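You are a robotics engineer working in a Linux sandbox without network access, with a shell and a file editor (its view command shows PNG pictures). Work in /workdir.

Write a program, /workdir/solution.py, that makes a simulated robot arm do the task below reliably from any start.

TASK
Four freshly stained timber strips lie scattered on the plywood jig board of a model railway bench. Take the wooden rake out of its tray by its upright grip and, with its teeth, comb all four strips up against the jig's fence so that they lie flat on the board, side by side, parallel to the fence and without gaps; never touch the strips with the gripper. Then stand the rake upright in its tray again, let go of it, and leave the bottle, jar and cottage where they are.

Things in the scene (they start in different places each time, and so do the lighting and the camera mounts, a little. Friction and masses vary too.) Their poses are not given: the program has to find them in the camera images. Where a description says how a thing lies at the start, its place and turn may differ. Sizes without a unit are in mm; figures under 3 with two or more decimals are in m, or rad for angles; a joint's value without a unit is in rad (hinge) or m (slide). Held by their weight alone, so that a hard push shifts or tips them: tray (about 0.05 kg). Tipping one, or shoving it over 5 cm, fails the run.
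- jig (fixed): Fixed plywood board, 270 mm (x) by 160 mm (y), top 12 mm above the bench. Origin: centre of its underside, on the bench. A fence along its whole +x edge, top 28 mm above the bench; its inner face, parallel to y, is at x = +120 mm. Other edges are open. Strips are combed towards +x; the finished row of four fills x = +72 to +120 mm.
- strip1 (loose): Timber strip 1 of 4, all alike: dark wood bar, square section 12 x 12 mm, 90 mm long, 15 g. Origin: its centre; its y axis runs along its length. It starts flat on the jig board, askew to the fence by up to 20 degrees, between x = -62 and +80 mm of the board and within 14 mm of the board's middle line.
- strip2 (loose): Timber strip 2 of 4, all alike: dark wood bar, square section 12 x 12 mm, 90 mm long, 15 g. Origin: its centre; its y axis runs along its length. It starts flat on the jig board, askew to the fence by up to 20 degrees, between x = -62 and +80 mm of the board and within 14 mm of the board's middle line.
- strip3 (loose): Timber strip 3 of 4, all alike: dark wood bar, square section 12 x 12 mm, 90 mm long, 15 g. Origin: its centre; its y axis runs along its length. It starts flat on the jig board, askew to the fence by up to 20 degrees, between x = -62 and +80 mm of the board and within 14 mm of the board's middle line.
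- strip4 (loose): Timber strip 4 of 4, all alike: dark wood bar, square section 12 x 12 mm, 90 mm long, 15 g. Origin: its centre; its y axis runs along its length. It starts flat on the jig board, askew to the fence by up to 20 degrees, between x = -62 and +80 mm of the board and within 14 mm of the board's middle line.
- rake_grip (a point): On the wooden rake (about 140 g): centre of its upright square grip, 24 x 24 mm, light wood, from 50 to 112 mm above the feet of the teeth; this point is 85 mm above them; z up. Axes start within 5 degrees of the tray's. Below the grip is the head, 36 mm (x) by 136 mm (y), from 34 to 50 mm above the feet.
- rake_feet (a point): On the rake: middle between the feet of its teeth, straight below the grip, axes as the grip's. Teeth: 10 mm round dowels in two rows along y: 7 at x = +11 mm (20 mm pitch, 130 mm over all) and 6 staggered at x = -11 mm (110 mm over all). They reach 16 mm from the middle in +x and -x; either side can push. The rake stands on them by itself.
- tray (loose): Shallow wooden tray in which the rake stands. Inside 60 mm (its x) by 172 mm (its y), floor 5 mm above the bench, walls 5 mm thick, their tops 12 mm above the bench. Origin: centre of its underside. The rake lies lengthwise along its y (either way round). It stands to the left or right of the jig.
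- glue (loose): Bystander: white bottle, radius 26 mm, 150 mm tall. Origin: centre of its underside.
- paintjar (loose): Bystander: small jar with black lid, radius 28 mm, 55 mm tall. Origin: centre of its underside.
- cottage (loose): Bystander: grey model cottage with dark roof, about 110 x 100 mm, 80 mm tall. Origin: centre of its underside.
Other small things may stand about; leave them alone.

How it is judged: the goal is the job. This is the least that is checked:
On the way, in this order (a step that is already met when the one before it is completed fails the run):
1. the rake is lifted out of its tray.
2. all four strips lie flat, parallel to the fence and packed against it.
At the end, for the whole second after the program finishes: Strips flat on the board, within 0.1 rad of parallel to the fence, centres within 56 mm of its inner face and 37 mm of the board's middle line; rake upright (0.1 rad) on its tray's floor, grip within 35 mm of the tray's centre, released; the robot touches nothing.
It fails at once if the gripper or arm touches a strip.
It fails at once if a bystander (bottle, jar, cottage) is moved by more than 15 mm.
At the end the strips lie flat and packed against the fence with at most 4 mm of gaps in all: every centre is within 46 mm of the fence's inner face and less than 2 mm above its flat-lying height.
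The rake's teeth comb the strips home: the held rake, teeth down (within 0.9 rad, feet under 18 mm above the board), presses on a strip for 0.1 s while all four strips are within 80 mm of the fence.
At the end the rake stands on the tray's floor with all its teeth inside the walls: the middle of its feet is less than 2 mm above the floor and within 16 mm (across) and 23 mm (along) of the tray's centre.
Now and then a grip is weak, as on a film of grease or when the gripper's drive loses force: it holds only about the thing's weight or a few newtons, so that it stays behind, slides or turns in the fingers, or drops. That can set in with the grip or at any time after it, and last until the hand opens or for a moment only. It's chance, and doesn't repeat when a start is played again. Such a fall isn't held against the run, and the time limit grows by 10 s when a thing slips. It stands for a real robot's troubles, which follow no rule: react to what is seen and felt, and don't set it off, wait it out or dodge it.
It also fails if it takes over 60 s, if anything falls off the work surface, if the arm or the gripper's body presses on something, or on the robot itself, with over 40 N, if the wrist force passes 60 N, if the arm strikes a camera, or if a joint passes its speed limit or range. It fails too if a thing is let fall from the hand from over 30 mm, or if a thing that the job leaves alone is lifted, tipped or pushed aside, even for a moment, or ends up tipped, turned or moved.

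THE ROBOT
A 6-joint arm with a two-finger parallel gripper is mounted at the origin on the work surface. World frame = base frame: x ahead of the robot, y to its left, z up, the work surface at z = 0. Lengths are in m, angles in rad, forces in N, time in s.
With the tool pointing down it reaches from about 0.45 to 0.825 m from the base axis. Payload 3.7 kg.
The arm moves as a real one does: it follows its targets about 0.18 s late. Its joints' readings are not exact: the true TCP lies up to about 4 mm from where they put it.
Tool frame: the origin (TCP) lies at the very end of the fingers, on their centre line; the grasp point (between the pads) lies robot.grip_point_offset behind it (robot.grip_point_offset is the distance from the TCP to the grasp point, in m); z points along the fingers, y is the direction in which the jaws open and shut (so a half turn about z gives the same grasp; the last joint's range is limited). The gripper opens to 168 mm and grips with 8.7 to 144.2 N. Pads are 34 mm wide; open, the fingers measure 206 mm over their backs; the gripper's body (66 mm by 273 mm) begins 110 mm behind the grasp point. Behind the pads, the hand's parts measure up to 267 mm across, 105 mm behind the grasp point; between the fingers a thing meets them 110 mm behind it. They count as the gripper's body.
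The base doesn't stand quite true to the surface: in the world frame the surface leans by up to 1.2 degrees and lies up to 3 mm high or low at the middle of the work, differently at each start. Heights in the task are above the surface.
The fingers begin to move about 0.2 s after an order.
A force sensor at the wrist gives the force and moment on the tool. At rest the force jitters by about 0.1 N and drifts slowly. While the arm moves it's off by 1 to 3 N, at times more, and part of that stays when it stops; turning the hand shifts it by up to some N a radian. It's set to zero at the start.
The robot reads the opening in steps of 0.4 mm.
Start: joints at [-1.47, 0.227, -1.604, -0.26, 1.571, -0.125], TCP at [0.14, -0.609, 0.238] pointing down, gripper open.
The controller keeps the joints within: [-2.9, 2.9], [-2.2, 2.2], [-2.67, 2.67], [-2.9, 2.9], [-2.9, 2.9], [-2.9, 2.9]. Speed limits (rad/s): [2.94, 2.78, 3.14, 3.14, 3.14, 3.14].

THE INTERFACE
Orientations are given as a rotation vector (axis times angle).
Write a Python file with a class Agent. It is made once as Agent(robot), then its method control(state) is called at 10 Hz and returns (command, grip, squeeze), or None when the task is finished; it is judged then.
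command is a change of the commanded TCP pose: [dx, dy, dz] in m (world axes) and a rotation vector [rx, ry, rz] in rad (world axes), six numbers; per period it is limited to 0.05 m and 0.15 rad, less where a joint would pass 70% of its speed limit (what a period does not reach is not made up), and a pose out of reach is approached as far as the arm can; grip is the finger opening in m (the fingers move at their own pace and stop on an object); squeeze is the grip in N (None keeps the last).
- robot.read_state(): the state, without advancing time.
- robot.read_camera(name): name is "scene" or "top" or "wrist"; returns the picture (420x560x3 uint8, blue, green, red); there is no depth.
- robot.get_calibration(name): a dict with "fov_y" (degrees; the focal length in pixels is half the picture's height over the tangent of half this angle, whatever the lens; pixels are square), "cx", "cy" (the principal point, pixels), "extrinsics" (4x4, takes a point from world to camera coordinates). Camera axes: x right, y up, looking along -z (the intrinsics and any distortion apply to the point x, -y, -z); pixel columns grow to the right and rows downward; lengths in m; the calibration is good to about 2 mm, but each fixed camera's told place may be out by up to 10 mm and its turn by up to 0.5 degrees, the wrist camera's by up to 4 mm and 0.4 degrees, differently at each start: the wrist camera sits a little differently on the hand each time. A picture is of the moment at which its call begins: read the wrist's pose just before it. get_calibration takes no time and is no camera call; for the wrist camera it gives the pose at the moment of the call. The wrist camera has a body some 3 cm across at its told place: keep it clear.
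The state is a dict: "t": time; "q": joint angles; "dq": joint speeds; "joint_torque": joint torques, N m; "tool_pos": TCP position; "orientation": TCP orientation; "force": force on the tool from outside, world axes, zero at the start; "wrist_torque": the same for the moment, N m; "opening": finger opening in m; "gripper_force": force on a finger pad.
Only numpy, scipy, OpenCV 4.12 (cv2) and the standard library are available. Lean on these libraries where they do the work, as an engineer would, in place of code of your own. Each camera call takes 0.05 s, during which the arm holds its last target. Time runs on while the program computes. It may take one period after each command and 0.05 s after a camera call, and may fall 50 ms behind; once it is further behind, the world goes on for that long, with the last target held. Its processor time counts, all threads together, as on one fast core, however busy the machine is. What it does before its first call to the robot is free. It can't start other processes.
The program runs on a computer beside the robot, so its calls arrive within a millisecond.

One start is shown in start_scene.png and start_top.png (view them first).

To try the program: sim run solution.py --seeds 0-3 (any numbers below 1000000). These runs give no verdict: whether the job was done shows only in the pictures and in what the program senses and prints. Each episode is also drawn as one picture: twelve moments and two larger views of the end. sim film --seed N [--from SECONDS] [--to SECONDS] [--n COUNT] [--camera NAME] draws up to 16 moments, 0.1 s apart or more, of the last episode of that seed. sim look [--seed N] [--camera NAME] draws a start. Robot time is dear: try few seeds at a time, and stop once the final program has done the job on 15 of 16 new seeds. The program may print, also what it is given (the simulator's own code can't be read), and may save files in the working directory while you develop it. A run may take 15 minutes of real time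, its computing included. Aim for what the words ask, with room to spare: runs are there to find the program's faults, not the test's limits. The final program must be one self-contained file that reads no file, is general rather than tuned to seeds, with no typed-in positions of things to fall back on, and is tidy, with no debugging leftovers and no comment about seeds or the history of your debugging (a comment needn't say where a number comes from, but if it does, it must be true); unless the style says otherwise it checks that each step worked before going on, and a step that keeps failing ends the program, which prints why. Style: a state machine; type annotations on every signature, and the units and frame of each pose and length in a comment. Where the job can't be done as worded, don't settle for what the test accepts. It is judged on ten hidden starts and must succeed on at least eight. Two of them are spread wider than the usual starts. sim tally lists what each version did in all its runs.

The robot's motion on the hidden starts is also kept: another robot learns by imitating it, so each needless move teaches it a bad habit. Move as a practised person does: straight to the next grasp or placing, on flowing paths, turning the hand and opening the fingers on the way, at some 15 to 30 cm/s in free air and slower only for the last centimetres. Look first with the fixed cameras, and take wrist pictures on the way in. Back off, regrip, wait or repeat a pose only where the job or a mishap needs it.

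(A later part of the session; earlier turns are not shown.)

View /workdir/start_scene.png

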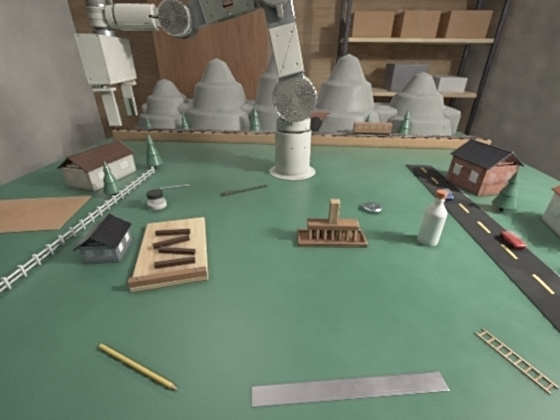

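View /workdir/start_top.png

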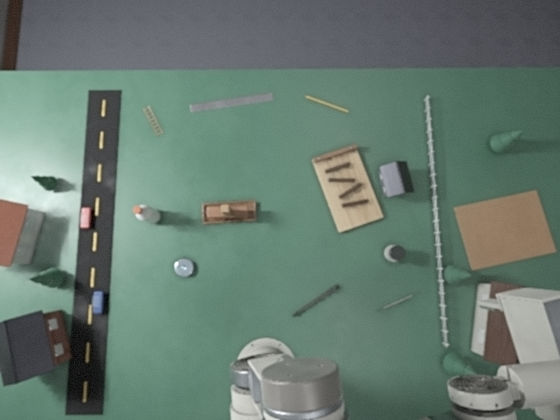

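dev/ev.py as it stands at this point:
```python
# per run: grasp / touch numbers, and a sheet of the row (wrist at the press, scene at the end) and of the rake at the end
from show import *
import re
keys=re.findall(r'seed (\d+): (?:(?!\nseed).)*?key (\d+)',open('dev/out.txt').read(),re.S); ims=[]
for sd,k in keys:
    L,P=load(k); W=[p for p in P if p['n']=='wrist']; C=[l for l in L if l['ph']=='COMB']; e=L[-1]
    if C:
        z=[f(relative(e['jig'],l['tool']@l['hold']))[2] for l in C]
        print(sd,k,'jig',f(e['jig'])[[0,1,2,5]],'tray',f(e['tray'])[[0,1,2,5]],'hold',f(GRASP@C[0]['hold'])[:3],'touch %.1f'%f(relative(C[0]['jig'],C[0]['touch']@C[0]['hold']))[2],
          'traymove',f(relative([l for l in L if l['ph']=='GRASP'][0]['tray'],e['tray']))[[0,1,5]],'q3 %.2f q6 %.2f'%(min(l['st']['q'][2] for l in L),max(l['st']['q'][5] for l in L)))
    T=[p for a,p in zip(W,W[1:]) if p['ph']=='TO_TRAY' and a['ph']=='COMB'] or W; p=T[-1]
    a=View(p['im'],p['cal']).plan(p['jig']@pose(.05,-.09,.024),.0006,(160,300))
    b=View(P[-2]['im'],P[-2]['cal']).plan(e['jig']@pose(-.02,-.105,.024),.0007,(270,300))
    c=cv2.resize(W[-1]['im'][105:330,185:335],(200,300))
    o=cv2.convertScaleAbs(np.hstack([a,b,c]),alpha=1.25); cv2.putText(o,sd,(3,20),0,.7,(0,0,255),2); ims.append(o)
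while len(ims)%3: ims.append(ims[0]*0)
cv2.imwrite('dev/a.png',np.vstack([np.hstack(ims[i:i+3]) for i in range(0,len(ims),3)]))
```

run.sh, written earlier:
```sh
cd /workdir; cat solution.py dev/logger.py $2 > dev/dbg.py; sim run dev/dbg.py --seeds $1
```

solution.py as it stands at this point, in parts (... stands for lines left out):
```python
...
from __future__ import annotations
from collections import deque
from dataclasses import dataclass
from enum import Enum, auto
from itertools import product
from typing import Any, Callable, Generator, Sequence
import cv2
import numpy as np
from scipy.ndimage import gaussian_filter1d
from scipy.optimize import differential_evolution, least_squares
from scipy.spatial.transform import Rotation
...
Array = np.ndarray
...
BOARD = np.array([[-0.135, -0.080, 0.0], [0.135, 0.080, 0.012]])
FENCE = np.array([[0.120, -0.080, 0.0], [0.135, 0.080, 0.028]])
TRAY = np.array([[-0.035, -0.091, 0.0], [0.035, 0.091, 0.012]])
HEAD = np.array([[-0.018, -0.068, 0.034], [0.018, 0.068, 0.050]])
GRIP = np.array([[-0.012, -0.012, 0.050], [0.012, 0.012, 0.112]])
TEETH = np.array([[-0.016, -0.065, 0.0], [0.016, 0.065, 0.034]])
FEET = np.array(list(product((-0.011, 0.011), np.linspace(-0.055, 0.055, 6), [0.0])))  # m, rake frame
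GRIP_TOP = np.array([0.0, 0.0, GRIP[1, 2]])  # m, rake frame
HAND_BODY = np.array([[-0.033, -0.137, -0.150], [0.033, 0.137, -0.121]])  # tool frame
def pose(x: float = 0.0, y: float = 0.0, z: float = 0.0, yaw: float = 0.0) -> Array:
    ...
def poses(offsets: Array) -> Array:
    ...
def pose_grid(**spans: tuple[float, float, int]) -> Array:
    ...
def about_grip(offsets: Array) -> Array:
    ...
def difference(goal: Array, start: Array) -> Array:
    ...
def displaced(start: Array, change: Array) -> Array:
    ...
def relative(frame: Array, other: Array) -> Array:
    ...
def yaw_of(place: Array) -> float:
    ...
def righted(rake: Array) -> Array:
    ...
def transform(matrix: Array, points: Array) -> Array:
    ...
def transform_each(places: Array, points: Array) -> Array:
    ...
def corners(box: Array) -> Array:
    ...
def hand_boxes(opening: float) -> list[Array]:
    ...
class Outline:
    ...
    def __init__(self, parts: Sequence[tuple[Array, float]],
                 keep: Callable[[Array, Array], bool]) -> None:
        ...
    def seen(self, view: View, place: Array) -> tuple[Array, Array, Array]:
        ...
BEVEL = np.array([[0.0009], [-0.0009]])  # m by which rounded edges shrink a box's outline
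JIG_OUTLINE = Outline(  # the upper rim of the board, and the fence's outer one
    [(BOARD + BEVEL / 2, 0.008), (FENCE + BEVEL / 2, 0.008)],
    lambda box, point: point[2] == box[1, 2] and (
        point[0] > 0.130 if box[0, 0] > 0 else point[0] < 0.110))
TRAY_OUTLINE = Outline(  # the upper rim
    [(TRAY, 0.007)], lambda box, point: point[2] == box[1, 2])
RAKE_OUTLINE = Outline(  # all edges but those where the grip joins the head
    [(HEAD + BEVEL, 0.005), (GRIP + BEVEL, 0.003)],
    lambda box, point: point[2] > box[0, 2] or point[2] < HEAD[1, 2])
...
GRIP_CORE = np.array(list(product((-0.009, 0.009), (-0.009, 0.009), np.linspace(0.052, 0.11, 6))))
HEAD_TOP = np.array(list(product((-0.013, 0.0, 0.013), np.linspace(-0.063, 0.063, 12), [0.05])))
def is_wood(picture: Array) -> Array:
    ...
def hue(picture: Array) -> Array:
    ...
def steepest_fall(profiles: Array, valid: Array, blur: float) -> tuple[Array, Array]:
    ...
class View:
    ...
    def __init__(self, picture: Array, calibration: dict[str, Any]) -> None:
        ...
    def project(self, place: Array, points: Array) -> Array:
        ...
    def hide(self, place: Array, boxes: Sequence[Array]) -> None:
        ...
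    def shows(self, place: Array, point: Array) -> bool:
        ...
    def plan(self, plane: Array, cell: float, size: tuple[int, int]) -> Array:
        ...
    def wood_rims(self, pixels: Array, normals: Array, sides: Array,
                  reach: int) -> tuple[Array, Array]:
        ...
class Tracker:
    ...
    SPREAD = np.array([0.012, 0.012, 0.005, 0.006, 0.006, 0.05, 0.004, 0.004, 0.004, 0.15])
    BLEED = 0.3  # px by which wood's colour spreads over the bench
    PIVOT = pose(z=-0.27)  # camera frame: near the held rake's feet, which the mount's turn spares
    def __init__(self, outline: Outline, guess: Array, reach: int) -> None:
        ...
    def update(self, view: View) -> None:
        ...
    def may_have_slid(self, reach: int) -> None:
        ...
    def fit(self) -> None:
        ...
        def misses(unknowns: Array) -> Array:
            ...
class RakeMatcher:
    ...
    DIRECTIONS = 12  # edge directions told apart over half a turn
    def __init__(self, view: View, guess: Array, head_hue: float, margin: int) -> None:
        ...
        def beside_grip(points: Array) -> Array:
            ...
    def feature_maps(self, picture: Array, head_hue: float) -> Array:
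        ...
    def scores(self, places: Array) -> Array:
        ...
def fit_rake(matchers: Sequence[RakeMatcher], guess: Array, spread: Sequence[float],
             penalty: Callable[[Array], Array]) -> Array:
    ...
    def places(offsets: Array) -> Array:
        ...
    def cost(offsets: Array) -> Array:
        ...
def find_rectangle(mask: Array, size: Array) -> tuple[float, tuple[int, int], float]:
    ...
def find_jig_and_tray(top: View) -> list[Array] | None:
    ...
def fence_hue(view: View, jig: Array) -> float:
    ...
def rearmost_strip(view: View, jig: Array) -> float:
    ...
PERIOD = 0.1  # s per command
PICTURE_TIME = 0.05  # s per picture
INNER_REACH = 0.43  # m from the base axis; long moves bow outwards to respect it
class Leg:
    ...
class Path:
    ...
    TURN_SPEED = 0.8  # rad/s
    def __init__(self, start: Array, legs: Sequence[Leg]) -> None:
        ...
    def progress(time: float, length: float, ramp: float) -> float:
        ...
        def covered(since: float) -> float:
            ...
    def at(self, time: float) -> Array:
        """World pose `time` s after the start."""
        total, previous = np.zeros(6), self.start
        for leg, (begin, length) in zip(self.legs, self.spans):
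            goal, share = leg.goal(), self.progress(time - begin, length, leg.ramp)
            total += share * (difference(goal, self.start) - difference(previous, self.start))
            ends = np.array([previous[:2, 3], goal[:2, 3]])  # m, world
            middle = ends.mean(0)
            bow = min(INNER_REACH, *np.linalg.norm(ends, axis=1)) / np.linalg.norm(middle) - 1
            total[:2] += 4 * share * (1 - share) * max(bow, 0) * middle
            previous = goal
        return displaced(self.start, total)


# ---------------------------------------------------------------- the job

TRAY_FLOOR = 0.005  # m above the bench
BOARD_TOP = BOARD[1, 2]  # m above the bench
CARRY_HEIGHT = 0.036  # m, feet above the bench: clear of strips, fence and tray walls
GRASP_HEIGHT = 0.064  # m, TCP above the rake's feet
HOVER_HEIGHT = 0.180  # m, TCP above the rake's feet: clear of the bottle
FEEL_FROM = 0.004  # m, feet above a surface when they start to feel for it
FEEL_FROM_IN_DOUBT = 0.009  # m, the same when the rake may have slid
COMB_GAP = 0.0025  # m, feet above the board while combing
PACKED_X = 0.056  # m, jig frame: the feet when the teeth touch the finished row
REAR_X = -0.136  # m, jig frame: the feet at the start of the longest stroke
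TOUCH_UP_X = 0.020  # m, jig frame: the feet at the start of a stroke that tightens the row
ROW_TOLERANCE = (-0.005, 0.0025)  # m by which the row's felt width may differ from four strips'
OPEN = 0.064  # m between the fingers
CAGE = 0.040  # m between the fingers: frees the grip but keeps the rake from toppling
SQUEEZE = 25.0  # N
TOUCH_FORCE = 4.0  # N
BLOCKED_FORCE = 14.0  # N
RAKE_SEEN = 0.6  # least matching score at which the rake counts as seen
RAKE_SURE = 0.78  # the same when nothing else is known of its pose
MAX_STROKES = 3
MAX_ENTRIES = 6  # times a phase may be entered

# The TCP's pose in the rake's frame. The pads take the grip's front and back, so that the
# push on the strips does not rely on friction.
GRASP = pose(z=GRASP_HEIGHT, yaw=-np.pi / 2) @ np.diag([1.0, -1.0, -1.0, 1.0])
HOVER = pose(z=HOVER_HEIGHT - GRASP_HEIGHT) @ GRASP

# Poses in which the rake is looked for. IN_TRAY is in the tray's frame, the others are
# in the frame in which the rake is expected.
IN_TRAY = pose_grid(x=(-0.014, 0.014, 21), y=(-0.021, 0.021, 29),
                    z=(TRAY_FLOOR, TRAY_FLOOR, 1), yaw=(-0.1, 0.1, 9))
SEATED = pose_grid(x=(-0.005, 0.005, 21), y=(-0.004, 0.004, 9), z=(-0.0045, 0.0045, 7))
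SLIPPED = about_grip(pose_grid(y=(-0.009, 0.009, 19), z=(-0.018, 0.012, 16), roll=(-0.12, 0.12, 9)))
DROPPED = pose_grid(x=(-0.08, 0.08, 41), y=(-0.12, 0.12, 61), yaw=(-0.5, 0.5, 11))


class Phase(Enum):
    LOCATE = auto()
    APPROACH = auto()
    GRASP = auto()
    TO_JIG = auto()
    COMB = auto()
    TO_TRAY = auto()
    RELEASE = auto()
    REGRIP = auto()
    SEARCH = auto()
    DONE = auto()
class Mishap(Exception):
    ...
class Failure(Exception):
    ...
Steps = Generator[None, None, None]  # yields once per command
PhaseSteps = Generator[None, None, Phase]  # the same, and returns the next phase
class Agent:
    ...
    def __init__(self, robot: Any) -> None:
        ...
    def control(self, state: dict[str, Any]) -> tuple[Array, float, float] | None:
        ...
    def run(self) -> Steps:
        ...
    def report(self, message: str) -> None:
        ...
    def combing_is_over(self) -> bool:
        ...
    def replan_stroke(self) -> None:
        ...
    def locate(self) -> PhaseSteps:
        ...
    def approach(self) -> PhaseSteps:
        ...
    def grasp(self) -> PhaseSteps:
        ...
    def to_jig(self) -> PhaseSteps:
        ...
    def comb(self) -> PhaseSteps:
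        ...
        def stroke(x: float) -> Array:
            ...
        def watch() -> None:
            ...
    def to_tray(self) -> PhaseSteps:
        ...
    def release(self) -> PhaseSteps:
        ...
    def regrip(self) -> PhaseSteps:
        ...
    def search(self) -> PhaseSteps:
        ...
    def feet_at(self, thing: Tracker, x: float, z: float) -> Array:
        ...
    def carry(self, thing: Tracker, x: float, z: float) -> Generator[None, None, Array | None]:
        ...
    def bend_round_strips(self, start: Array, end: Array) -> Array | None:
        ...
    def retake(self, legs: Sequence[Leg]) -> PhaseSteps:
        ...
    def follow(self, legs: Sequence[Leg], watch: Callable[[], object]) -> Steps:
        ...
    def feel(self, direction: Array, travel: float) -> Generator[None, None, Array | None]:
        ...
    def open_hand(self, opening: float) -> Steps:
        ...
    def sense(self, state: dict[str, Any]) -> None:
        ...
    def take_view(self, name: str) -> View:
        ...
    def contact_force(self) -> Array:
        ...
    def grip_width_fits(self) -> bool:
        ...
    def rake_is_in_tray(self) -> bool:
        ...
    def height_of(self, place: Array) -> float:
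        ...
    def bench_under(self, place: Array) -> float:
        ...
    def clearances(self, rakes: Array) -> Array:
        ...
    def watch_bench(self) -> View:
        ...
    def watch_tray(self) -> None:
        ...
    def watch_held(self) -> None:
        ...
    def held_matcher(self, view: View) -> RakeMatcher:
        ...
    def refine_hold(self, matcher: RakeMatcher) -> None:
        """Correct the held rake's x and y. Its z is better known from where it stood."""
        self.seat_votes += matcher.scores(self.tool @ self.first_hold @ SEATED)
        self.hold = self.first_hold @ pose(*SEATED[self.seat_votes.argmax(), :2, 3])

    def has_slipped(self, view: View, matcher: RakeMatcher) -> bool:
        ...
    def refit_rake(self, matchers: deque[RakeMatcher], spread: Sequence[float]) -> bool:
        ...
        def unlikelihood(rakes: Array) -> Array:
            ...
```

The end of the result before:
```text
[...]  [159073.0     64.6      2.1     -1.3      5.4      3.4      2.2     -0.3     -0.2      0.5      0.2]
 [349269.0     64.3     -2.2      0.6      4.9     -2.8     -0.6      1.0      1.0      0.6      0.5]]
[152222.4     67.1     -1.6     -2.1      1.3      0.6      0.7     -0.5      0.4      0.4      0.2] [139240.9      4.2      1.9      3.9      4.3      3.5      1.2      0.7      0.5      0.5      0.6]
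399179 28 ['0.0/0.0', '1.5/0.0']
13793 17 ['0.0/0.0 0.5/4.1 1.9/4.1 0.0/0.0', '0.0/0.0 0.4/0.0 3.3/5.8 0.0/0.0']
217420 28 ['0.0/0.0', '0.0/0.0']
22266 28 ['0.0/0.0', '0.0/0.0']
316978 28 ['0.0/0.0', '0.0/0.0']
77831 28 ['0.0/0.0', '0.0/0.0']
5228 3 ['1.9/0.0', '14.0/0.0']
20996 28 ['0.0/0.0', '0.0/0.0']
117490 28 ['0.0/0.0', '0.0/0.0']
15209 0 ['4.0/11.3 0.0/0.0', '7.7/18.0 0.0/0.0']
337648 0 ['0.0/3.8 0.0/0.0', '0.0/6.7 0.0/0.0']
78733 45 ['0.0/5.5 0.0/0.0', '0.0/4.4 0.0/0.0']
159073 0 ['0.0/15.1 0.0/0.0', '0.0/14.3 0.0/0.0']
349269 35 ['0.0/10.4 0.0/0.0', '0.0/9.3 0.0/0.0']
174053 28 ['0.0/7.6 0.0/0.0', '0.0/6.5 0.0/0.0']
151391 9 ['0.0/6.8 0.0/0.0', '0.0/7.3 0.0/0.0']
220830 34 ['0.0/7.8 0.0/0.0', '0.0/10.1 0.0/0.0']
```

```bash
cd /workdir; python3 - <<'E'
s=open('solution.py').read()
def rep(a,b):
    global s
    assert s.count(a)==1,(s.count(a),a); s=s.replace(a,b)
rep("SEATED = pose_grid(x=(-0.005, 0.005, 21), y=(-0.004, 0.004, 9), z=(-0.0045, 0.0045, 7))","""SEATED = about_grip(pose_grid(x=(-0.0056, 0.0056, 17), y=(-0.004, 0.004, 9),
                              z=(-0.006, 0.006, 7), roll=(-0.06, 0.06, 5)))""")
rep("        self.hold = self.first_hold @ pose(*SEATED[self.seat_votes.argmax(), :2, 3])","""        head = transform(SEATED[self.seat_votes.argmax()], HEAD.mean(0))  # m, first hold's frame
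        self.hold = self.first_hold @ pose(*head[:2])""")
open('solution.py','w').write(s)
E
awk 'length>100{print FILENAME": "FNR": "length}' solution.py; sed -n '/^class Phase/,$p' solution.py
```

```bash
cd /workdir; sed -n '1,45p;/^class Tracker/,/^    def feature_maps/p' solution.py; sh dev/run.sh 11,15,16; python3 dev/ev.py
```

```text
solution.py: 36: 102
solution.py: 337: 111
solution.py: 488: 103
solution.py: 985: 101
class Phase(Enum):
    LOCATE = auto()
    APPROACH = auto()
    GRASP = auto()
    TO_JIG = auto()
    COMB = auto()
    TO_TRAY = auto()
    RELEASE = auto()
    REGRIP = auto()
    SEARCH = auto()
    DONE = auto()


class Mishap(Exception):
    """The rake has slipped or is caught, and has to be taken anew."""


class Failure(Exception):
    """The job cannot be finished."""


Steps = Generator[None, None, None]  # yields once per command
PhaseSteps = Generator[None, None, Phase]  # the same, and returns the next phase


class Agent:
    """State machine: each phase is a generator that returns the phase to follow it."""

    jig: Tracker
    tray: Tracker

    def __init__(self, robot: Any) -> None:
        self.robot = robot
        self.sense(robot.read_state())
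        self.forces: deque[Array] = deque(maxlen=11)  # N, world: the latest wrist forces
        self.commanded = self.tool  # world pose of the TCP that the arm was last given
        self.wanted = self.tool  # world pose of the TCP that it is to be given next
        self.opening = OPEN  # m
        self.head_hue = 0.4  # of the wood of the rake's head and the tray
        self.rake = np.eye(4)  # world pose of the rake when last seen
        self.hold = np.eye(4)  # pose of the held rake, tool frame
        self.first_hold = np.eye(4)  # the same, as expected when the fingers closed
        self.tray_votes = np.zeros(len(IN_TRAY))
        self.seat_votes = np.zeros(len(SEATED))
        self.slip_evidence = 0.0
        self.feel_from = FEEL_FROM  # m above a surface
        self.start_x = REAR_X  # m, jig frame: the feet at the start of the next stroke
        self.touch = np.eye(4)  # world pose of the TCP when the feet met the board
        self.strokes = 0
        self.packed = False
        self.phase = Phase.LOCATE
        self.steps = self.run()

    def control(self, state: dict[str, Any]) -> tuple[Array, float, float] | None:
        """One command: TCP change (m and rad, world), opening (m) and squeeze (N)."""
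        self.sense(state)
        self.forces.append(state["force"])
        try:
            next(self.steps)
        except StopIteration:
            return None
        change = difference(self.wanted, self.commanded).reshape(2, 3)
        limits = np.array([[0.048], [0.14]])  # m and rad per command
        change *= limits / np.maximum(np.linalg.norm(change, axis=1, keepdims=True), limits)
        self.commanded = displaced(self.commanded, change.ravel())
        return change.ravel(), self.opening, SQUEEZE

    def run(self) -> Steps:
        """Go from phase to phase until the job is done or has failed."""
        handlers: dict[Phase, Callable[[], PhaseSteps]] = {
            Phase.LOCATE: self.locate, Phase.APPROACH: self.approach, Phase.GRASP: self.grasp,
            Phase.TO_JIG: self.to_jig, Phase.COMB: self.comb, Phase.TO_TRAY: self.to_tray,
            Phase.RELEASE: self.release, Phase.REGRIP: self.regrip, Phase.SEARCH: self.search}
        entries = dict.fromkeys(Phase, 0)
        try:
            while self.phase is not Phase.DONE:
                entries[self.phase] += 1
                if entries[self.phase] > MAX_ENTRIES:
                    raise Failure(f"tried {MAX_ENTRIES} times without success")
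                try:
                    self.phase = yield from handlers[self.phase]()
                except Mishap as mishap:
                    self.report(str(mishap))
                    self.replan_stroke()
                    self.phase = Phase.REGRIP
            self.report("the strips are packed and the rake stands in its tray")
        except Failure as failure:
            self.report(f"giving up: {failure}")

    def report(self, message: str) -> None:
        print(f"{self.state['t']:.1f} s, {self.phase.name}: {message}")

    def combing_is_over(self) -> bool:
        return self.packed or self.strokes >= MAX_STROKES

    def replan_stroke(self) -> None:
        """Choose where to comb from after a mishap, which may have disturbed the strips."""
        x, y = relative(self.jig.pose, self.rake)[:2, 3]  # m, jig frame
        over_board = abs(y) < BOARD[1, 1] + TEETH[1, 1]
        if self.phase is Phase.COMB:
            self.start_x = float(np.clip(x - 0.012, REAR_X, TOUCH_UP_X))
        elif self.phase is Phase.TO_JIG and over_board and x > self.start_x + 0.010:
            self.start_x = max(self.start_x - 0.020, REAR_X)
        elif self.phase is Phase.TO_TRAY and over_board and self.packed:
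            self.start_x, self.packed, self.strokes = TOUCH_UP_X, False, 0

    # ---- phases

    def locate(self) -> PhaseSteps:
        """Find the jig, the strips and the tray with the top camera."""
        top = self.take_view("top")
        found = find_jig_and_tray(top)
        if found is None:
            self.report("the jig and the tray are not both in sight")
            yield
            return Phase.LOCATE
        jig, tray = found
        self.jig = Tracker(JIG_OUTLINE, pose(*jig[:2, 3], yaw=yaw_of(jig)), reach=26)
        self.tray = Tracker(TRAY_OUTLINE, pose(*tray[:2, 3], yaw=yaw_of(tray)), reach=26)
        self.rake = self.tray.pose @ pose(z=TRAY_FLOOR)
        self.start_x = max(rearmost_strip(top, jig) - TEETH[1, 0] - 0.015, REAR_X)
        return Phase.APPROACH

    def approach(self) -> PhaseSteps:
        """Swing over the rake and down round its grip, measuring it on the way."""
        yield from self.follow([Leg(lambda: self.rake @ HOVER, 0.29, 0.6),
                                Leg(lambda: self.rake @ GRASP, 0.16, 0.5, overlap=0.5)],
                               self.watch_tray)
        if not self.rake_is_in_tray():
            self.report("the rake is not seen in the tray")
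            return Phase.SEARCH
        return Phase.GRASP

    def grasp(self) -> PhaseSteps:
        """Close on the grip, check its width, and see how it sits in the fingers."""
        self.opening = 0.0
        for _ in range(12):
            nearly_shut = self.state["opening"] < 0.030
            yield
            if nearly_shut and self.grip_width_fits():
                break
        else:
            self.report("the fingers did not close on the grip")
            return Phase.SEARCH
        # The pads centre the grip and square it, but leave its y, z and roll as they were.
        seat = difference(GRASP @ relative(self.tool, self.rake), np.eye(4))
        self.first_hold = relative(GRASP, poses(seat * [0, 1, 1, 1, 0, 0]))
        self.seat_votes[:] = 0
        self.slip_evidence = 0.0
        self.tray.may_have_slid(max(self.tray.reach, 16))
        self.refine_hold(self.held_matcher(self.take_view("wrist")))
        return Phase.TO_TRAY if self.combing_is_over() else Phase.TO_JIG

    def to_jig(self) -> PhaseSteps:
        """Carry the rake behind the strips and feel for the board with its feet."""
        touch = yield from self.carry(self.jig, self.start_x, BOARD_TOP)
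        if touch is None:
            raise Mishap("the rake's feet did not meet the board firmly")
        if relative(self.jig.pose, touch @ self.hold)[2, 3] > BOARD_TOP + 0.009:
            self.report("the rake touched too high: it has slid down, or stands on a strip")
            self.start_x = max(self.start_x - 0.020, REAR_X)
            self.strokes += 1
            self.wanted = touch
            return Phase.REGRIP
        self.touch = touch
        return Phase.COMB

    def comb(self) -> PhaseSteps:
        """Push the strips to the fence, and check by feel that the row has no gaps."""
        def stroke(x: float) -> Array:
            """World pose of the TCP with the feet just over the board at x (m, jig frame)."""
            board = relative(self.jig.pose, self.touch @ self.hold)[2, 3]  # m, jig frame
            return self.feet_at(self.jig, x, board + COMB_GAP)

        def watch() -> None:
            """Besides watching, ease the rake up if its feet scrape the board."""
            self.watch_held()
            under_way = relative(self.jig.pose, self.rake)[0, 3] > self.start_x + 0.005
            if under_way and self.contact_force()[2] > TOUCH_FORCE:
                self.touch = pose(z=0.0007) @ self.touch

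        self.wanted = stroke(self.start_x)
        yield from self.follow([Leg(lambda: stroke(PACKED_X - 0.012), 0.12),
                                Leg(lambda: stroke(PACKED_X - 0.001), 0.025, 0.2, overlap=0.3)],
                               watch)
        touch = yield from self.feel(self.jig.pose[:3, 0], 0.008)
        self.strokes += 1
        if touch is None:
            self.report("no firm stop at the fence: a weak grip, or a strip is missing")
            self.start_x = TOUCH_UP_X if self.strokes == 1 else REAR_X
            self.wanted = stroke(PACKED_X - 0.004)
            return Phase.REGRIP
        excess = PACKED_X - relative(self.jig.pose, touch @ self.hold)[0, 3]  # m, jig's x
        self.packed = ROW_TOLERANCE[0] < excess < ROW_TOLERANCE[1]
        self.start_x = TOUCH_UP_X
        self.report(f"the row's width differs from four strips' by {excess * 1000:+.1f} mm")
        return Phase.TO_TRAY if self.combing_is_over() else Phase.TO_JIG

    def to_tray(self) -> PhaseSteps:
        """Carry the rake back and stand it on the tray's floor."""
        touch = yield from self.carry(self.tray, 0.0, TRAY_FLOOR)
        if touch is None:
            raise Mishap("the rake's feet did not meet the tray's floor firmly")
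        self.wanted = touch
        return Phase.RELEASE

    def release(self) -> PhaseSteps:
        """Let go, rise clear of the grip, and see that the rake stands in the tray."""
        yield from self.open_hand(OPEN)
        rise = max(GRIP[1, 2] + 0.035 - self.height_of(self.wanted), 0.0)  # m
        above = pose(z=rise) @ self.wanted  # world pose of the TCP
        self.tray_votes[:] = 0
        yield from self.follow([Leg(lambda: above, 0.2)], self.watch_tray)
        off_centre = abs(relative(self.tray.pose, self.rake)[:2, 3])  # m, tray frame
        if not self.rake_is_in_tray() or np.any(off_centre > [0.011, 0.019]):
            self.report("the rake is not seen upright inside the tray's walls")
            return Phase.SEARCH
        if not self.packed:
            raise Failure(f"the row is not tight after {self.strokes} strokes")
        return Phase.DONE

    def regrip(self) -> PhaseSteps:
        """Stop, stand the rake on what is below it, let go and move to its grip again."""
        for _ in range(3):
            yield
        if np.linalg.norm((self.rake - self.tray.pose)[:2, 3]) < 0.25:
            self.tray.may_have_slid(45)
        if self.state["opening"] < 0.015 or self.opening > 0:
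            return Phase.SEARCH
        self.rake = self.tool @ np.linalg.inv(GRASP) @ pose(z=-0.015)
        if self.refit_rake(deque(), (0.012, 0.03, 0.03, 0.5, 0.2, 0.1)):
            fall = self.clearances(self.rake[None])[0]  # m
            if fall > 0.006:
                touch = yield from self.feel(np.array([0.0, 0.0, -1.0]), fall)
                self.wanted = self.wanted if touch is None else touch
        yield from self.open_hand(CAGE)
        self.watch_bench()
        yield
        self.rake = self.tool @ np.linalg.inv(GRASP) @ pose(z=-0.015)
        if not self.refit_rake(deque(), (0.02, 0.035, 0.03, 0.35, 0.25, 0.2)):
            return Phase.SEARCH
        return (yield from self.retake([Leg(lambda: righted(self.rake) @ GRASP, 0.08)]))

    def search(self) -> PhaseSteps:
        """Look for the rake from above the place where it was last seen, and go for it."""
        yield from self.open_hand(OPEN)
        level = self.bench_under(self.rake) + TRAY_FLOOR  # m, world z
        spot = pose(*self.rake[:2, 3], level, yaw_of(self.rake))  # world pose
        risen = pose(z=(spot @ HOVER)[2, 3] - self.wanted[2, 3]) @ self.wanted  # world pose
        yield from self.follow([Leg(lambda: risen, 0.2),
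                                Leg(lambda: spot @ pose(y=0.04) @ HOVER, 0.2, overlap=0.3)],
                               self.watch_bench)
        yield
        matcher = RakeMatcher(self.take_view("wrist"), spot, self.head_hue, 150)
        self.rake = spot @ DROPPED[matcher.scores(spot @ DROPPED).argmax()]
        if not self.refit_rake(deque(), (0.012, 0.015, 0.02, 0.3, 0.2, 0.15)):
            raise Failure("the rake is not seen standing; it may have toppled")
        return (yield from self.retake([
            Leg(lambda: righted(self.rake) @ HOVER, 0.2),
            Leg(lambda: righted(self.rake) @ GRASP, 0.12, overlap=0.3)]))

    # ---- moves

    def feet_at(self, thing: Tracker, x: float, z: float) -> Array:
        """World pose of the TCP that puts the held rake's feet at x and z (m) in a thing's
        frame, whichever way round is nearer to how the rake stood in the tray."""
        turned = thing.pose[:3, 0] @ self.tray.pose[:3, 0] < 0
        return thing.pose @ pose(x, 0.0, z, np.pi * turned) @ np.linalg.inv(self.hold)

    def carry(self, thing: Tracker, x: float, z: float) -> Generator[None, None, Array | None]:
        """Lift the rake, carry it over and stand it at x and z (m) in a thing's frame.
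        Returns the TCP's world pose at the touch, or None."""
        held = self.wanted @ self.hold  # world pose of the rake
        at_row = np.linalg.norm(relative(self.jig.pose, held)[:2, 3] - [PACKED_X, 0]) < 0.02
        back = -0.010 * at_row * self.jig.pose[:2, 0]  # m, world: frees the teeth as they rise
        lifted = pose(*back, CARRY_HEIGHT - self.height_of(held)) @ self.wanted  # world pose
        way = [lambda: self.feet_at(thing, x, CARRY_HEIGHT)]
        bend = self.bend_round_strips(lifted, way[0]())
        if bend is not None:
            way.insert(0, lambda: bend)
        yield from self.follow([
            Leg(lambda: lifted, 0.15, 0.28),
            *(Leg(goal, 0.22, 0.5, overlap) for goal, overlap in zip(way, (0.3, 0.5))),
            Leg(lambda: self.feet_at(thing, x, z + self.feel_from), 0.10, 0.3, overlap=0.3),
        ], self.watch_held)
        return (yield from self.feel(-thing.pose[:3, 2], self.feel_from + 0.012))

    def bend_round_strips(self, start: Array, end: Array) -> Array | None:
        """If the straight way between two TCP poses (world) would take the teeth over the
        strips, a pose beside the board by which it does not."""
        side = 0.125  # m from the jig's middle line: the teeth are past the strips' ends
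        ends = [relative(self.jig.pose, tool @ self.hold)[:2, 3] for tool in (start, end)]
        inner, outer = sorted(ends, key=lambda feet: abs(feet[1]))  # m, jig frame
        if abs(inner[1]) > 0.03 or abs(outer[1]) < side + 0.03:
            return None
        share = (np.copysign(side, outer[1]) - ends[0][1]) / (ends[1][1] - ends[0][1])
        ahead = ends[0][0] + share * (ends[1][0] - ends[0][0]) - inner[0]  # m along the jig's x
        if ahead < 0.025:
            return None
        back = (0.012 - ahead) * self.jig.pose[:3, 0]  # m, world
        bend = pose(*back) @ displaced(start, share * difference(end, start))  # world pose
        radii = [np.linalg.norm(tool[:2, 3]) for tool in (start, end, bend)]  # m from the base axis
        bend[:2, 3] *= max(min(INNER_REACH, *radii[:2]) / radii[2], 1.0)
        return bend

    def retake(self, legs: Sequence[Leg]) -> PhaseSteps:
        """Follow the legs to the free rake's grip, unless it has ended where it belongs."""
        offset = difference(relative(self.tray.pose, self.rake), pose(z=TRAY_FLOOR))  # tray frame
        if self.combing_is_over() and np.all(abs(offset) < [0.008, 0.016, 0.007, 0.04, 0.06, 0.09]):
            return Phase.RELEASE
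        self.feel_from = FEEL_FROM_IN_DOUBT
        matchers: deque[RakeMatcher] = deque(maxlen=3)
        yield from self.follow(
            legs, lambda: self.refit_rake(matchers, (0.004, 0.005, 0.006, 0.06, 0.04, 0.05)))
        return Phase.GRASP

    def follow(self, legs: Sequence[Leg], watch: Callable[[], object]) -> Steps:
        """Move along the legs; `watch` takes a picture before each command."""
        path, clock = Path(self.wanted, legs), 0.0
        while clock < path.duration:
            watch()
            push = self.contact_force()  # N, world
            if clock > 0.3 and np.linalg.norm(push) > BLOCKED_FORCE:
                self.wanted = pose(*(0.002 * push / np.linalg.norm(push))) @ self.tool
                raise Mishap("something is in the way")
            clock += PERIOD + PICTURE_TIME
            self.wanted = path.at(clock)
            yield

    def feel(self, direction: Array, travel: float) -> Generator[None, None, Array | None]:
        """Creep up to `travel` m along `direction` (world) until the rake meets something.
        Returns the TCP's world pose at the touch, or None."""
        step = 0.0008  # m per command
        free = np.median(self.forces, axis=0)  # N, world
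        for _ in range(round(travel / step)):
            self.wanted = pose(*(step * direction)) @ self.wanted
            yield
            if (free - self.state["force"]) @ direction > TOUCH_FORCE:
                return self.tool
        return None

    def open_hand(self, opening: float) -> Steps:
        """Open to `opening` m, and wait until the pads are clear of the grip."""
        self.opening = opening
        for _ in range(15):
            yield
            if self.state["opening"] > 0.033:
                return
        raise Failure("the hand does not open")

    # ---- senses

    def sense(self, state: dict[str, Any]) -> None:
        self.state = state
        self.tool = poses(np.r_[state["tool_pos"], state["orientation"]])  # world pose of the TCP

    def take_view(self, name: str) -> View:
        self.sense(self.robot.read_state())
        calibration = self.robot.get_calibration(name)
        view = View(self.robot.read_camera(name), calibration)
        view.hide(self.tool, hand_boxes(self.state["opening"]))
        return view

    def contact_force(self) -> Array:
        """Wrist force (N, world) less the load and drift of the last second or so."""
        return self.state["force"] - np.median(self.forces, axis=0)

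    def grip_width_fits(self) -> bool:
        return abs(self.state["opening"] - np.ptp(GRIP[:, 0])) < 0.002

    def rake_is_in_tray(self) -> bool:
        return self.tray_votes.max() > RAKE_SEEN

    def height_of(self, place: Array) -> float:
        """Height (m) of a world pose above the bench, as known at the jig and the tray."""
        offsets = np.array([relative(thing.pose, place)[:3, 3] for thing in (self.jig, self.tray)])
        nearness = (np.linalg.norm(offsets[:, :2], axis=1) + 0.01) ** -3
        return float(np.average(offsets[:, 2], weights=nearness))

    def bench_under(self, place: Array) -> float:
        """World z (m) of the bench below a world pose."""
        return place[2, 3] - self.height_of(place)

    def clearances(self, rakes: Array) -> Array:
        """For world poses of the rake: the gap (m) from its feet down to bench, jig or tray."""
        feet = transform_each(rakes, FEET)  # m, world
        gaps = feet[..., 2] - self.bench_under(self.rake)
        for thing, box, top in ((self.jig, BOARD, BOARD_TOP), (self.jig, FENCE, FENCE[1, 2]),
                                (self.tray, TRAY, TRAY_FLOOR)):
            points = transform(np.linalg.inv(thing.pose), feet)  # m, the thing's frame
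            over = np.all(((points > box[0]) & (points < box[1]))[..., :2], axis=-1)
            gaps = np.where(over, points[..., 2] - top, gaps)
        return gaps.min(-1)

    def watch_bench(self) -> View:
        """Take a wrist picture with the hand empty; update the jig and the tray."""
        view = self.take_view("wrist")
        self.jig.update(view)
        self.tray.update(view)
        return view

    def watch_tray(self) -> None:
        """The same, and update the rake's place in the tray."""
        view = self.watch_bench()
        if len(self.tray.sightings) > 1 and view.shows(self.rake, GRIP.mean(0) + [0, 0.01, 0]):
            floor = view.plan(self.tray.pose @ pose(-0.028, -0.084, TRAY_FLOOR), 0.004, (15, 15))
            self.head_hue = float(np.median(hue(floor)))
            matcher = RakeMatcher(view, self.tray.pose, self.head_hue, 35)
            weight = 0.25 if self.tray_votes.any() else 1.0
            self.tray_votes += weight * (matcher.scores(self.tray.pose @ IN_TRAY) - self.tray_votes)
        seat = IN_TRAY[self.tray_votes.argmax()] if self.rake_is_in_tray() else pose(z=TRAY_FLOOR)
        self.rake = self.tray.pose @ seat

    def watch_held(self) -> None:
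        """Take a wrist picture with the rake in hand; check the grip and update all."""
        view = self.take_view("wrist")
        matcher = self.held_matcher(view)
        if not self.grip_width_fits() or self.has_slipped(view, matcher):
            raise Mishap("the rake has slipped in the fingers")
        if self.state["gripper_force"] < 0.75 * SQUEEZE:
            self.feel_from = FEEL_FROM_IN_DOUBT
        self.refine_hold(matcher)
        self.rake = self.tool @ self.hold
        view.hide(self.rake, [box * [1.2, 1.05, 1] for box in (HEAD, TEETH)])
        self.jig.update(view)
        self.tray.update(view)

    def held_matcher(self, view: View) -> RakeMatcher:
        return RakeMatcher(view, self.tool @ self.first_hold, self.head_hue, 25)

    def refine_hold(self, matcher: RakeMatcher) -> None:
        """Correct the held rake's x and y. Its z is better known from where it stood."""
        self.seat_votes += matcher.scores(self.tool @ self.first_hold @ SEATED)
        head = transform(SEATED[self.seat_votes.argmax()], HEAD.mean(0))  # m, first hold's frame
        self.hold = self.first_hold @ pose(*head[:2])

    def has_slipped(self, view: View, matcher: RakeMatcher) -> bool:
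        """Whether the latest pictures show the rake elsewhere than it sat in the fingers."""
        seat = self.tool @ self.first_hold @ SEATED[self.seat_votes.argmax()]  # world pose
        marks = np.array([HEAD[0], GRIP[0], GRIP[1]])  # m, rake frame
        shifts = view.project(seat, transform_each(SLIPPED, marks)) - view.project(seat, marks)  # px
        unmoved = np.linalg.norm(shifts, axis=2).max(1) < 2.5
        scores = matcher.scores(seat @ SLIPPED)
        lead = scores[~unmoved].max() - scores[unmoved].max()
        self.slip_evidence = max(self.slip_evidence + lead - 0.025, 0.0)
        return self.slip_evidence > 0.035 or scores[unmoved].max() < RAKE_SEEN

    def refit_rake(self, matchers: deque[RakeMatcher], spread: Sequence[float]) -> bool:
        """Add a wrist picture to `matchers` and fit the rake within `spread` (m and rad,
        its own axes) of its last pose. Returns whether it was seen, up to its grip's top."""
        def unlikelihood(rakes: Array) -> Array:
            """It cannot sink in, it seldom leans, and once let go it rests as low as it can."""
            sunk = np.maximum(-self.clearances(rakes), 0)  # m
            lean = np.minimum(abs(rakes[:, 2, 0]), 0.1)  # rad
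            return 30 * sunk + 0.4 * lean + 4 * (self.opening > 0) * rakes[:, 2, 3]

        view = self.take_view("wrist")
        matchers.append(RakeMatcher(view, self.rake, self.head_hue, 70))
        place = fit_rake(matchers, self.rake, spread, unlikelihood)
        seen = matchers[-1].scores(place[None])[0] > RAKE_SURE and view.shows(place, GRIP_TOP)
        if seen:
            self.rake = place
        return seen
```

```text
"""Comb four timber strips against a jig's fence with a rake, then put the rake back.

Units: lengths in m, angles in rad, forces in N, times in s; "px" marks picture lengths.
A pose is a 4x4 matrix that takes points from a thing's own frame to the frame named in
its comment. "World" is the robot's base frame and "tool" the TCP frame. The jig and tray
frames lie at the centre of their undersides, the rake frame midway between its feet.

The top camera finds the jig and the tray. From then on the wrist camera measures jig,
tray and rake alike, so that the error of its mount cancels between them.
"""
from __future__ import annotations

from collections import deque
from dataclasses import dataclass
from enum import Enum, auto
from itertools import product
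from typing import Any, Callable, Generator, Sequence

import cv2
import numpy as np
from scipy.ndimage import gaussian_filter1d
from scipy.optimize import differential_evolution, least_squares
from scipy.spatial.transform import Rotation

cv2.setNumThreads(1)

Array = np.ndarray

# Boxes: lowest and highest corner, m, each in the frame of the thing it belongs to.
BOARD = np.array([[-0.135, -0.080, 0.0], [0.135, 0.080, 0.012]])
FENCE = np.array([[0.120, -0.080, 0.0], [0.135, 0.080, 0.028]])
TRAY = np.array([[-0.035, -0.091, 0.0], [0.035, 0.091, 0.012]])
HEAD = np.array([[-0.018, -0.068, 0.034], [0.018, 0.068, 0.050]])
GRIP = np.array([[-0.012, -0.012, 0.050], [0.012, 0.012, 0.112]])
TEETH = np.array([[-0.016, -0.065, 0.0], [0.016, 0.065, 0.034]])
FEET = np.array(list(product((-0.011, 0.011), np.linspace(-0.055, 0.055, 6), [0.0])))  # m, rake frame
GRIP_TOP = np.array([0.0, 0.0, GRIP[1, 2]])  # m, rake frame
HAND_BODY = np.array([[-0.033, -0.137, -0.150], [0.033, 0.137, -0.121]])  # tool frame


# ---------------------------------------------------------------- geometry

def pose(x: float = 0.0, y: float = 0.0, z: float = 0.0, yaw: float = 0.0) -> Array:
    """A level pose; m and rad in the parent frame."""
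    return poses(np.array([x, y, z, 0.0, 0.0, yaw]))
class Tracker:
    """World pose of a resting wooden thing, fitted to its outline in the latest views."""

    # Expected size of the unknowns: the thing's shift (m) and turn (rad) from the guess,
    # the turn of the camera in its mount (rad), and the outward bias of edges (px).
    SPREAD = np.array([0.012, 0.012, 0.005, 0.006, 0.006, 0.05, 0.004, 0.004, 0.004, 0.15])
    BLEED = 0.3  # px by which wood's colour spreads over the bench
    PIVOT = pose(z=-0.27)  # camera frame: near the held rake's feet, which the mount's turn spares

    def __init__(self, outline: Outline, guess: Array, reach: int) -> None:
        self.outline = outline
        self.guess = guess  # world pose
        self.pose = guess  # world pose
        self.reach = reach  # px from the expected outline to which a view is searched
        self.spread = self.SPREAD.copy()
        self.unknowns = np.zeros(len(self.spread))  # in units of the spread
        self.sightings: deque[tuple[Array, ...]] = deque(maxlen=14)
        self.last_eye = np.full(3, np.inf)  # m, world

    def update(self, view: View) -> None:
        """Add a view if it shows enough of the outline from a new place."""
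        if np.linalg.norm(view.eye - self.last_eye) < 0.012:
            return
        points, pixels, normals = self.outline.seen(view, self.pose)
        sides = ((view.project(self.pose, points * [1, 1, 0]) - pixels) * normals).sum(1)  # px
        edges, found = view.wood_rims(pixels, normals, sides, self.reach)
        if found.mean() < 0.13:
            return
        if found.mean() > 0.55:
            self.reach = min(self.reach, 9)
        self.last_eye = view.eye
        lines = np.c_[normals, -(normals * edges).sum(1)] @ view.intrinsics
        self.sightings.append((points[found], lines[found],
                               np.tile(view.extrinsics @ self.guess, (found.sum(), 1, 1))))
        self.fit()

    def may_have_slid(self, reach: int) -> None:
        """Forget the views so far, but keep the height and lean that they gave; the
        thing is then sought within `reach` px."""
        self.guess, self.reach = self.pose, reach
        self.spread[2:5] = 1e-4
        self.unknowns[:6] = 0
        self.sightings.clear()
        self.last_eye = np.full(3, np.inf)

    def fit(self) -> None:
        """Fit the pose to all kept sightings, discounting stray edges."""
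        points, lines, cameras = map(np.concatenate, zip(*self.sightings))
        points = np.c_[points, np.ones(len(points))]

        def misses(unknowns: Array) -> Array:
            """Distances from the found edges (px), then the pull towards the guess."""
            values = unknowns * self.spread
            mount = self.PIVOT @ poses(np.r_[0, 0, 0, values[6:9]]) @ np.linalg.inv(self.PIVOT)
            rays = np.einsum("nij,nj->ni", cameras, points @ poses(values[:6]).T) @ mount[:3].T
            gaps = np.einsum("ni,ni->n", lines, rays) / -rays[:, 2] + self.BLEED + values[9]
            return np.r_[np.sign(gaps) * np.sqrt(np.log1p(2 * gaps ** 2)), unknowns]

        self.unknowns = least_squares(misses, self.unknowns, ftol=1e-3, max_nfev=20).x
        self.pose = self.guess @ poses((self.unknowns * self.spread)[:6])


class RakeMatcher:
    """Scores poses of the rake near a guess against one view: by the rake's edges, and by
    its colours, a pale grip on a reddish head."""

    DIRECTIONS = 12  # edge directions told apart over half a turn

    def __init__(self, view: View, guess: Array, head_hue: float, margin: int) -> None:
        """`guess` is a world pose; the picture counts up to `margin` px around it."""
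        edges, pixels, normals = RAKE_OUTLINE.seen(view, guess)
        angles = np.arctan2(normals[:, 1], normals[:, 0])
        directions = np.rint(angles / np.pi * self.DIRECTIONS) % self.DIRECTIONS
        grip = cv2.convexHull(view.project(guess, corners(GRIP)).astype(np.float32))

        def beside_grip(points: Array) -> Array:
            return np.array([cv2.pointPolygonTest(grip, pixel, False) < 0
                             for pixel in view.project(guess, points)])

        shown = beside_grip(edges) | (edges[:, 2] > HEAD[1, 2])
        groups = [(edges[shown], directions[shown], 1.0),
                  (GRIP_CORE, self.DIRECTIONS, 0.35),
                  (HEAD_TOP[beside_grip(HEAD_TOP)], self.DIRECTIONS + 1, 0.15)]
        table = np.concatenate([np.column_stack(np.broadcast_arrays(*points.T, 1, layer, weight / len(points)))
                                for points, layer, weight in groups]).astype(np.float32).T
        self.points, self.layers, self.weights = table[:4], table[4], table[5]

        size = np.array(view.clear.shape[::-1])
        low = np.clip(pixels.min(0) - margin, 0, size - 8).astype(int)
        high = np.clip(pixels.max(0) + margin, low + 8, size).astype(int)
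        picture = view.picture[low[1]:high[1], low[0]:high[0]]
        self.maps = self.feature_maps(picture, head_hue)
        crop = np.array([[1, 0, -low[0]], [0, 1, -low[1]], [0, 0, 1]])
        self.projection = crop @ view.projection  # world m to px in the maps

    def feature_maps(self, picture: Array, head_hue: float) -> Array:
seed 11: ran (17.82 s, 0.07 s of it while the program computed)
  peaks (forces smoothed over 0.04 s; joint_speed as a share of its limit): {'wrist_N': 8.12, 'joint_speed': 0.29}
  printed:
    11.5 s, COMB: the row's width differs from four strips' by +0.2 mm
    16.4 s, DONE: the strips are packed and the rake stands in its tray
    key 13793
seed 15: ran (19.0 s, 0.05 s of it while the program computed)
  peaks (forces smoothed over 0.04 s; joint_speed as a share of its limit): {'wrist_N': 11.39, 'joint_speed': 0.26}
  printed:
    12.0 s, COMB: the row's width differs from four strips' by -2.6 mm
    17.6 s, DONE: the strips are packed and the rake stands in its tray
    key 77831
seed 16: ran (17.05 s)
  peaks (forces smoothed over 0.04 s; joint_speed as a share of its limit): {'wrist_N': 20.48, 'joint_speed': 0.23}
  printed:
    11.6 s, COMB: the row's width differs from four strips' by -2.7 mm
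    15.7 s, DONE: the strips are packed and the rake stands in its tray
    key 5228
seed 11 drawn, picture: /workdir/pics/film_47_11.png
seed 15 drawn, picture: /workdir/pics/film_47_15.png
seed 16 drawn, picture: /workdir/pics/film_47_16.png
3 run
11 13793 jig [443.2 281.1  -7.2 -21.8] tray [ 571.7 -161.1   -4.5  -17.1] hold [-2.8  0.4 -0.7] touch 8.4 traymove [ 0.9 -0.2  0.1] q3 -2.46 q6 2.51
15 77831 jig [544.0 296.4   4.6 -20.9] tray [ 518.6 -301.7   -5.2   -7.2] hold [ 4.2  2.9 -1.1] touch 10.0 traymove [ 1.3  0.1 -0.1] q3 -2.43 q6 2.45
16 5228 jig [ 618.0 -123.8    2.9   -6.8] tray [657.6 128.1   2.2  15.9] hold [ 0.7  0.4 -1.3] touch 10.9 traymove [ 0.2 -0.0 -0.1] q3 -2.19 q6 1.39
```

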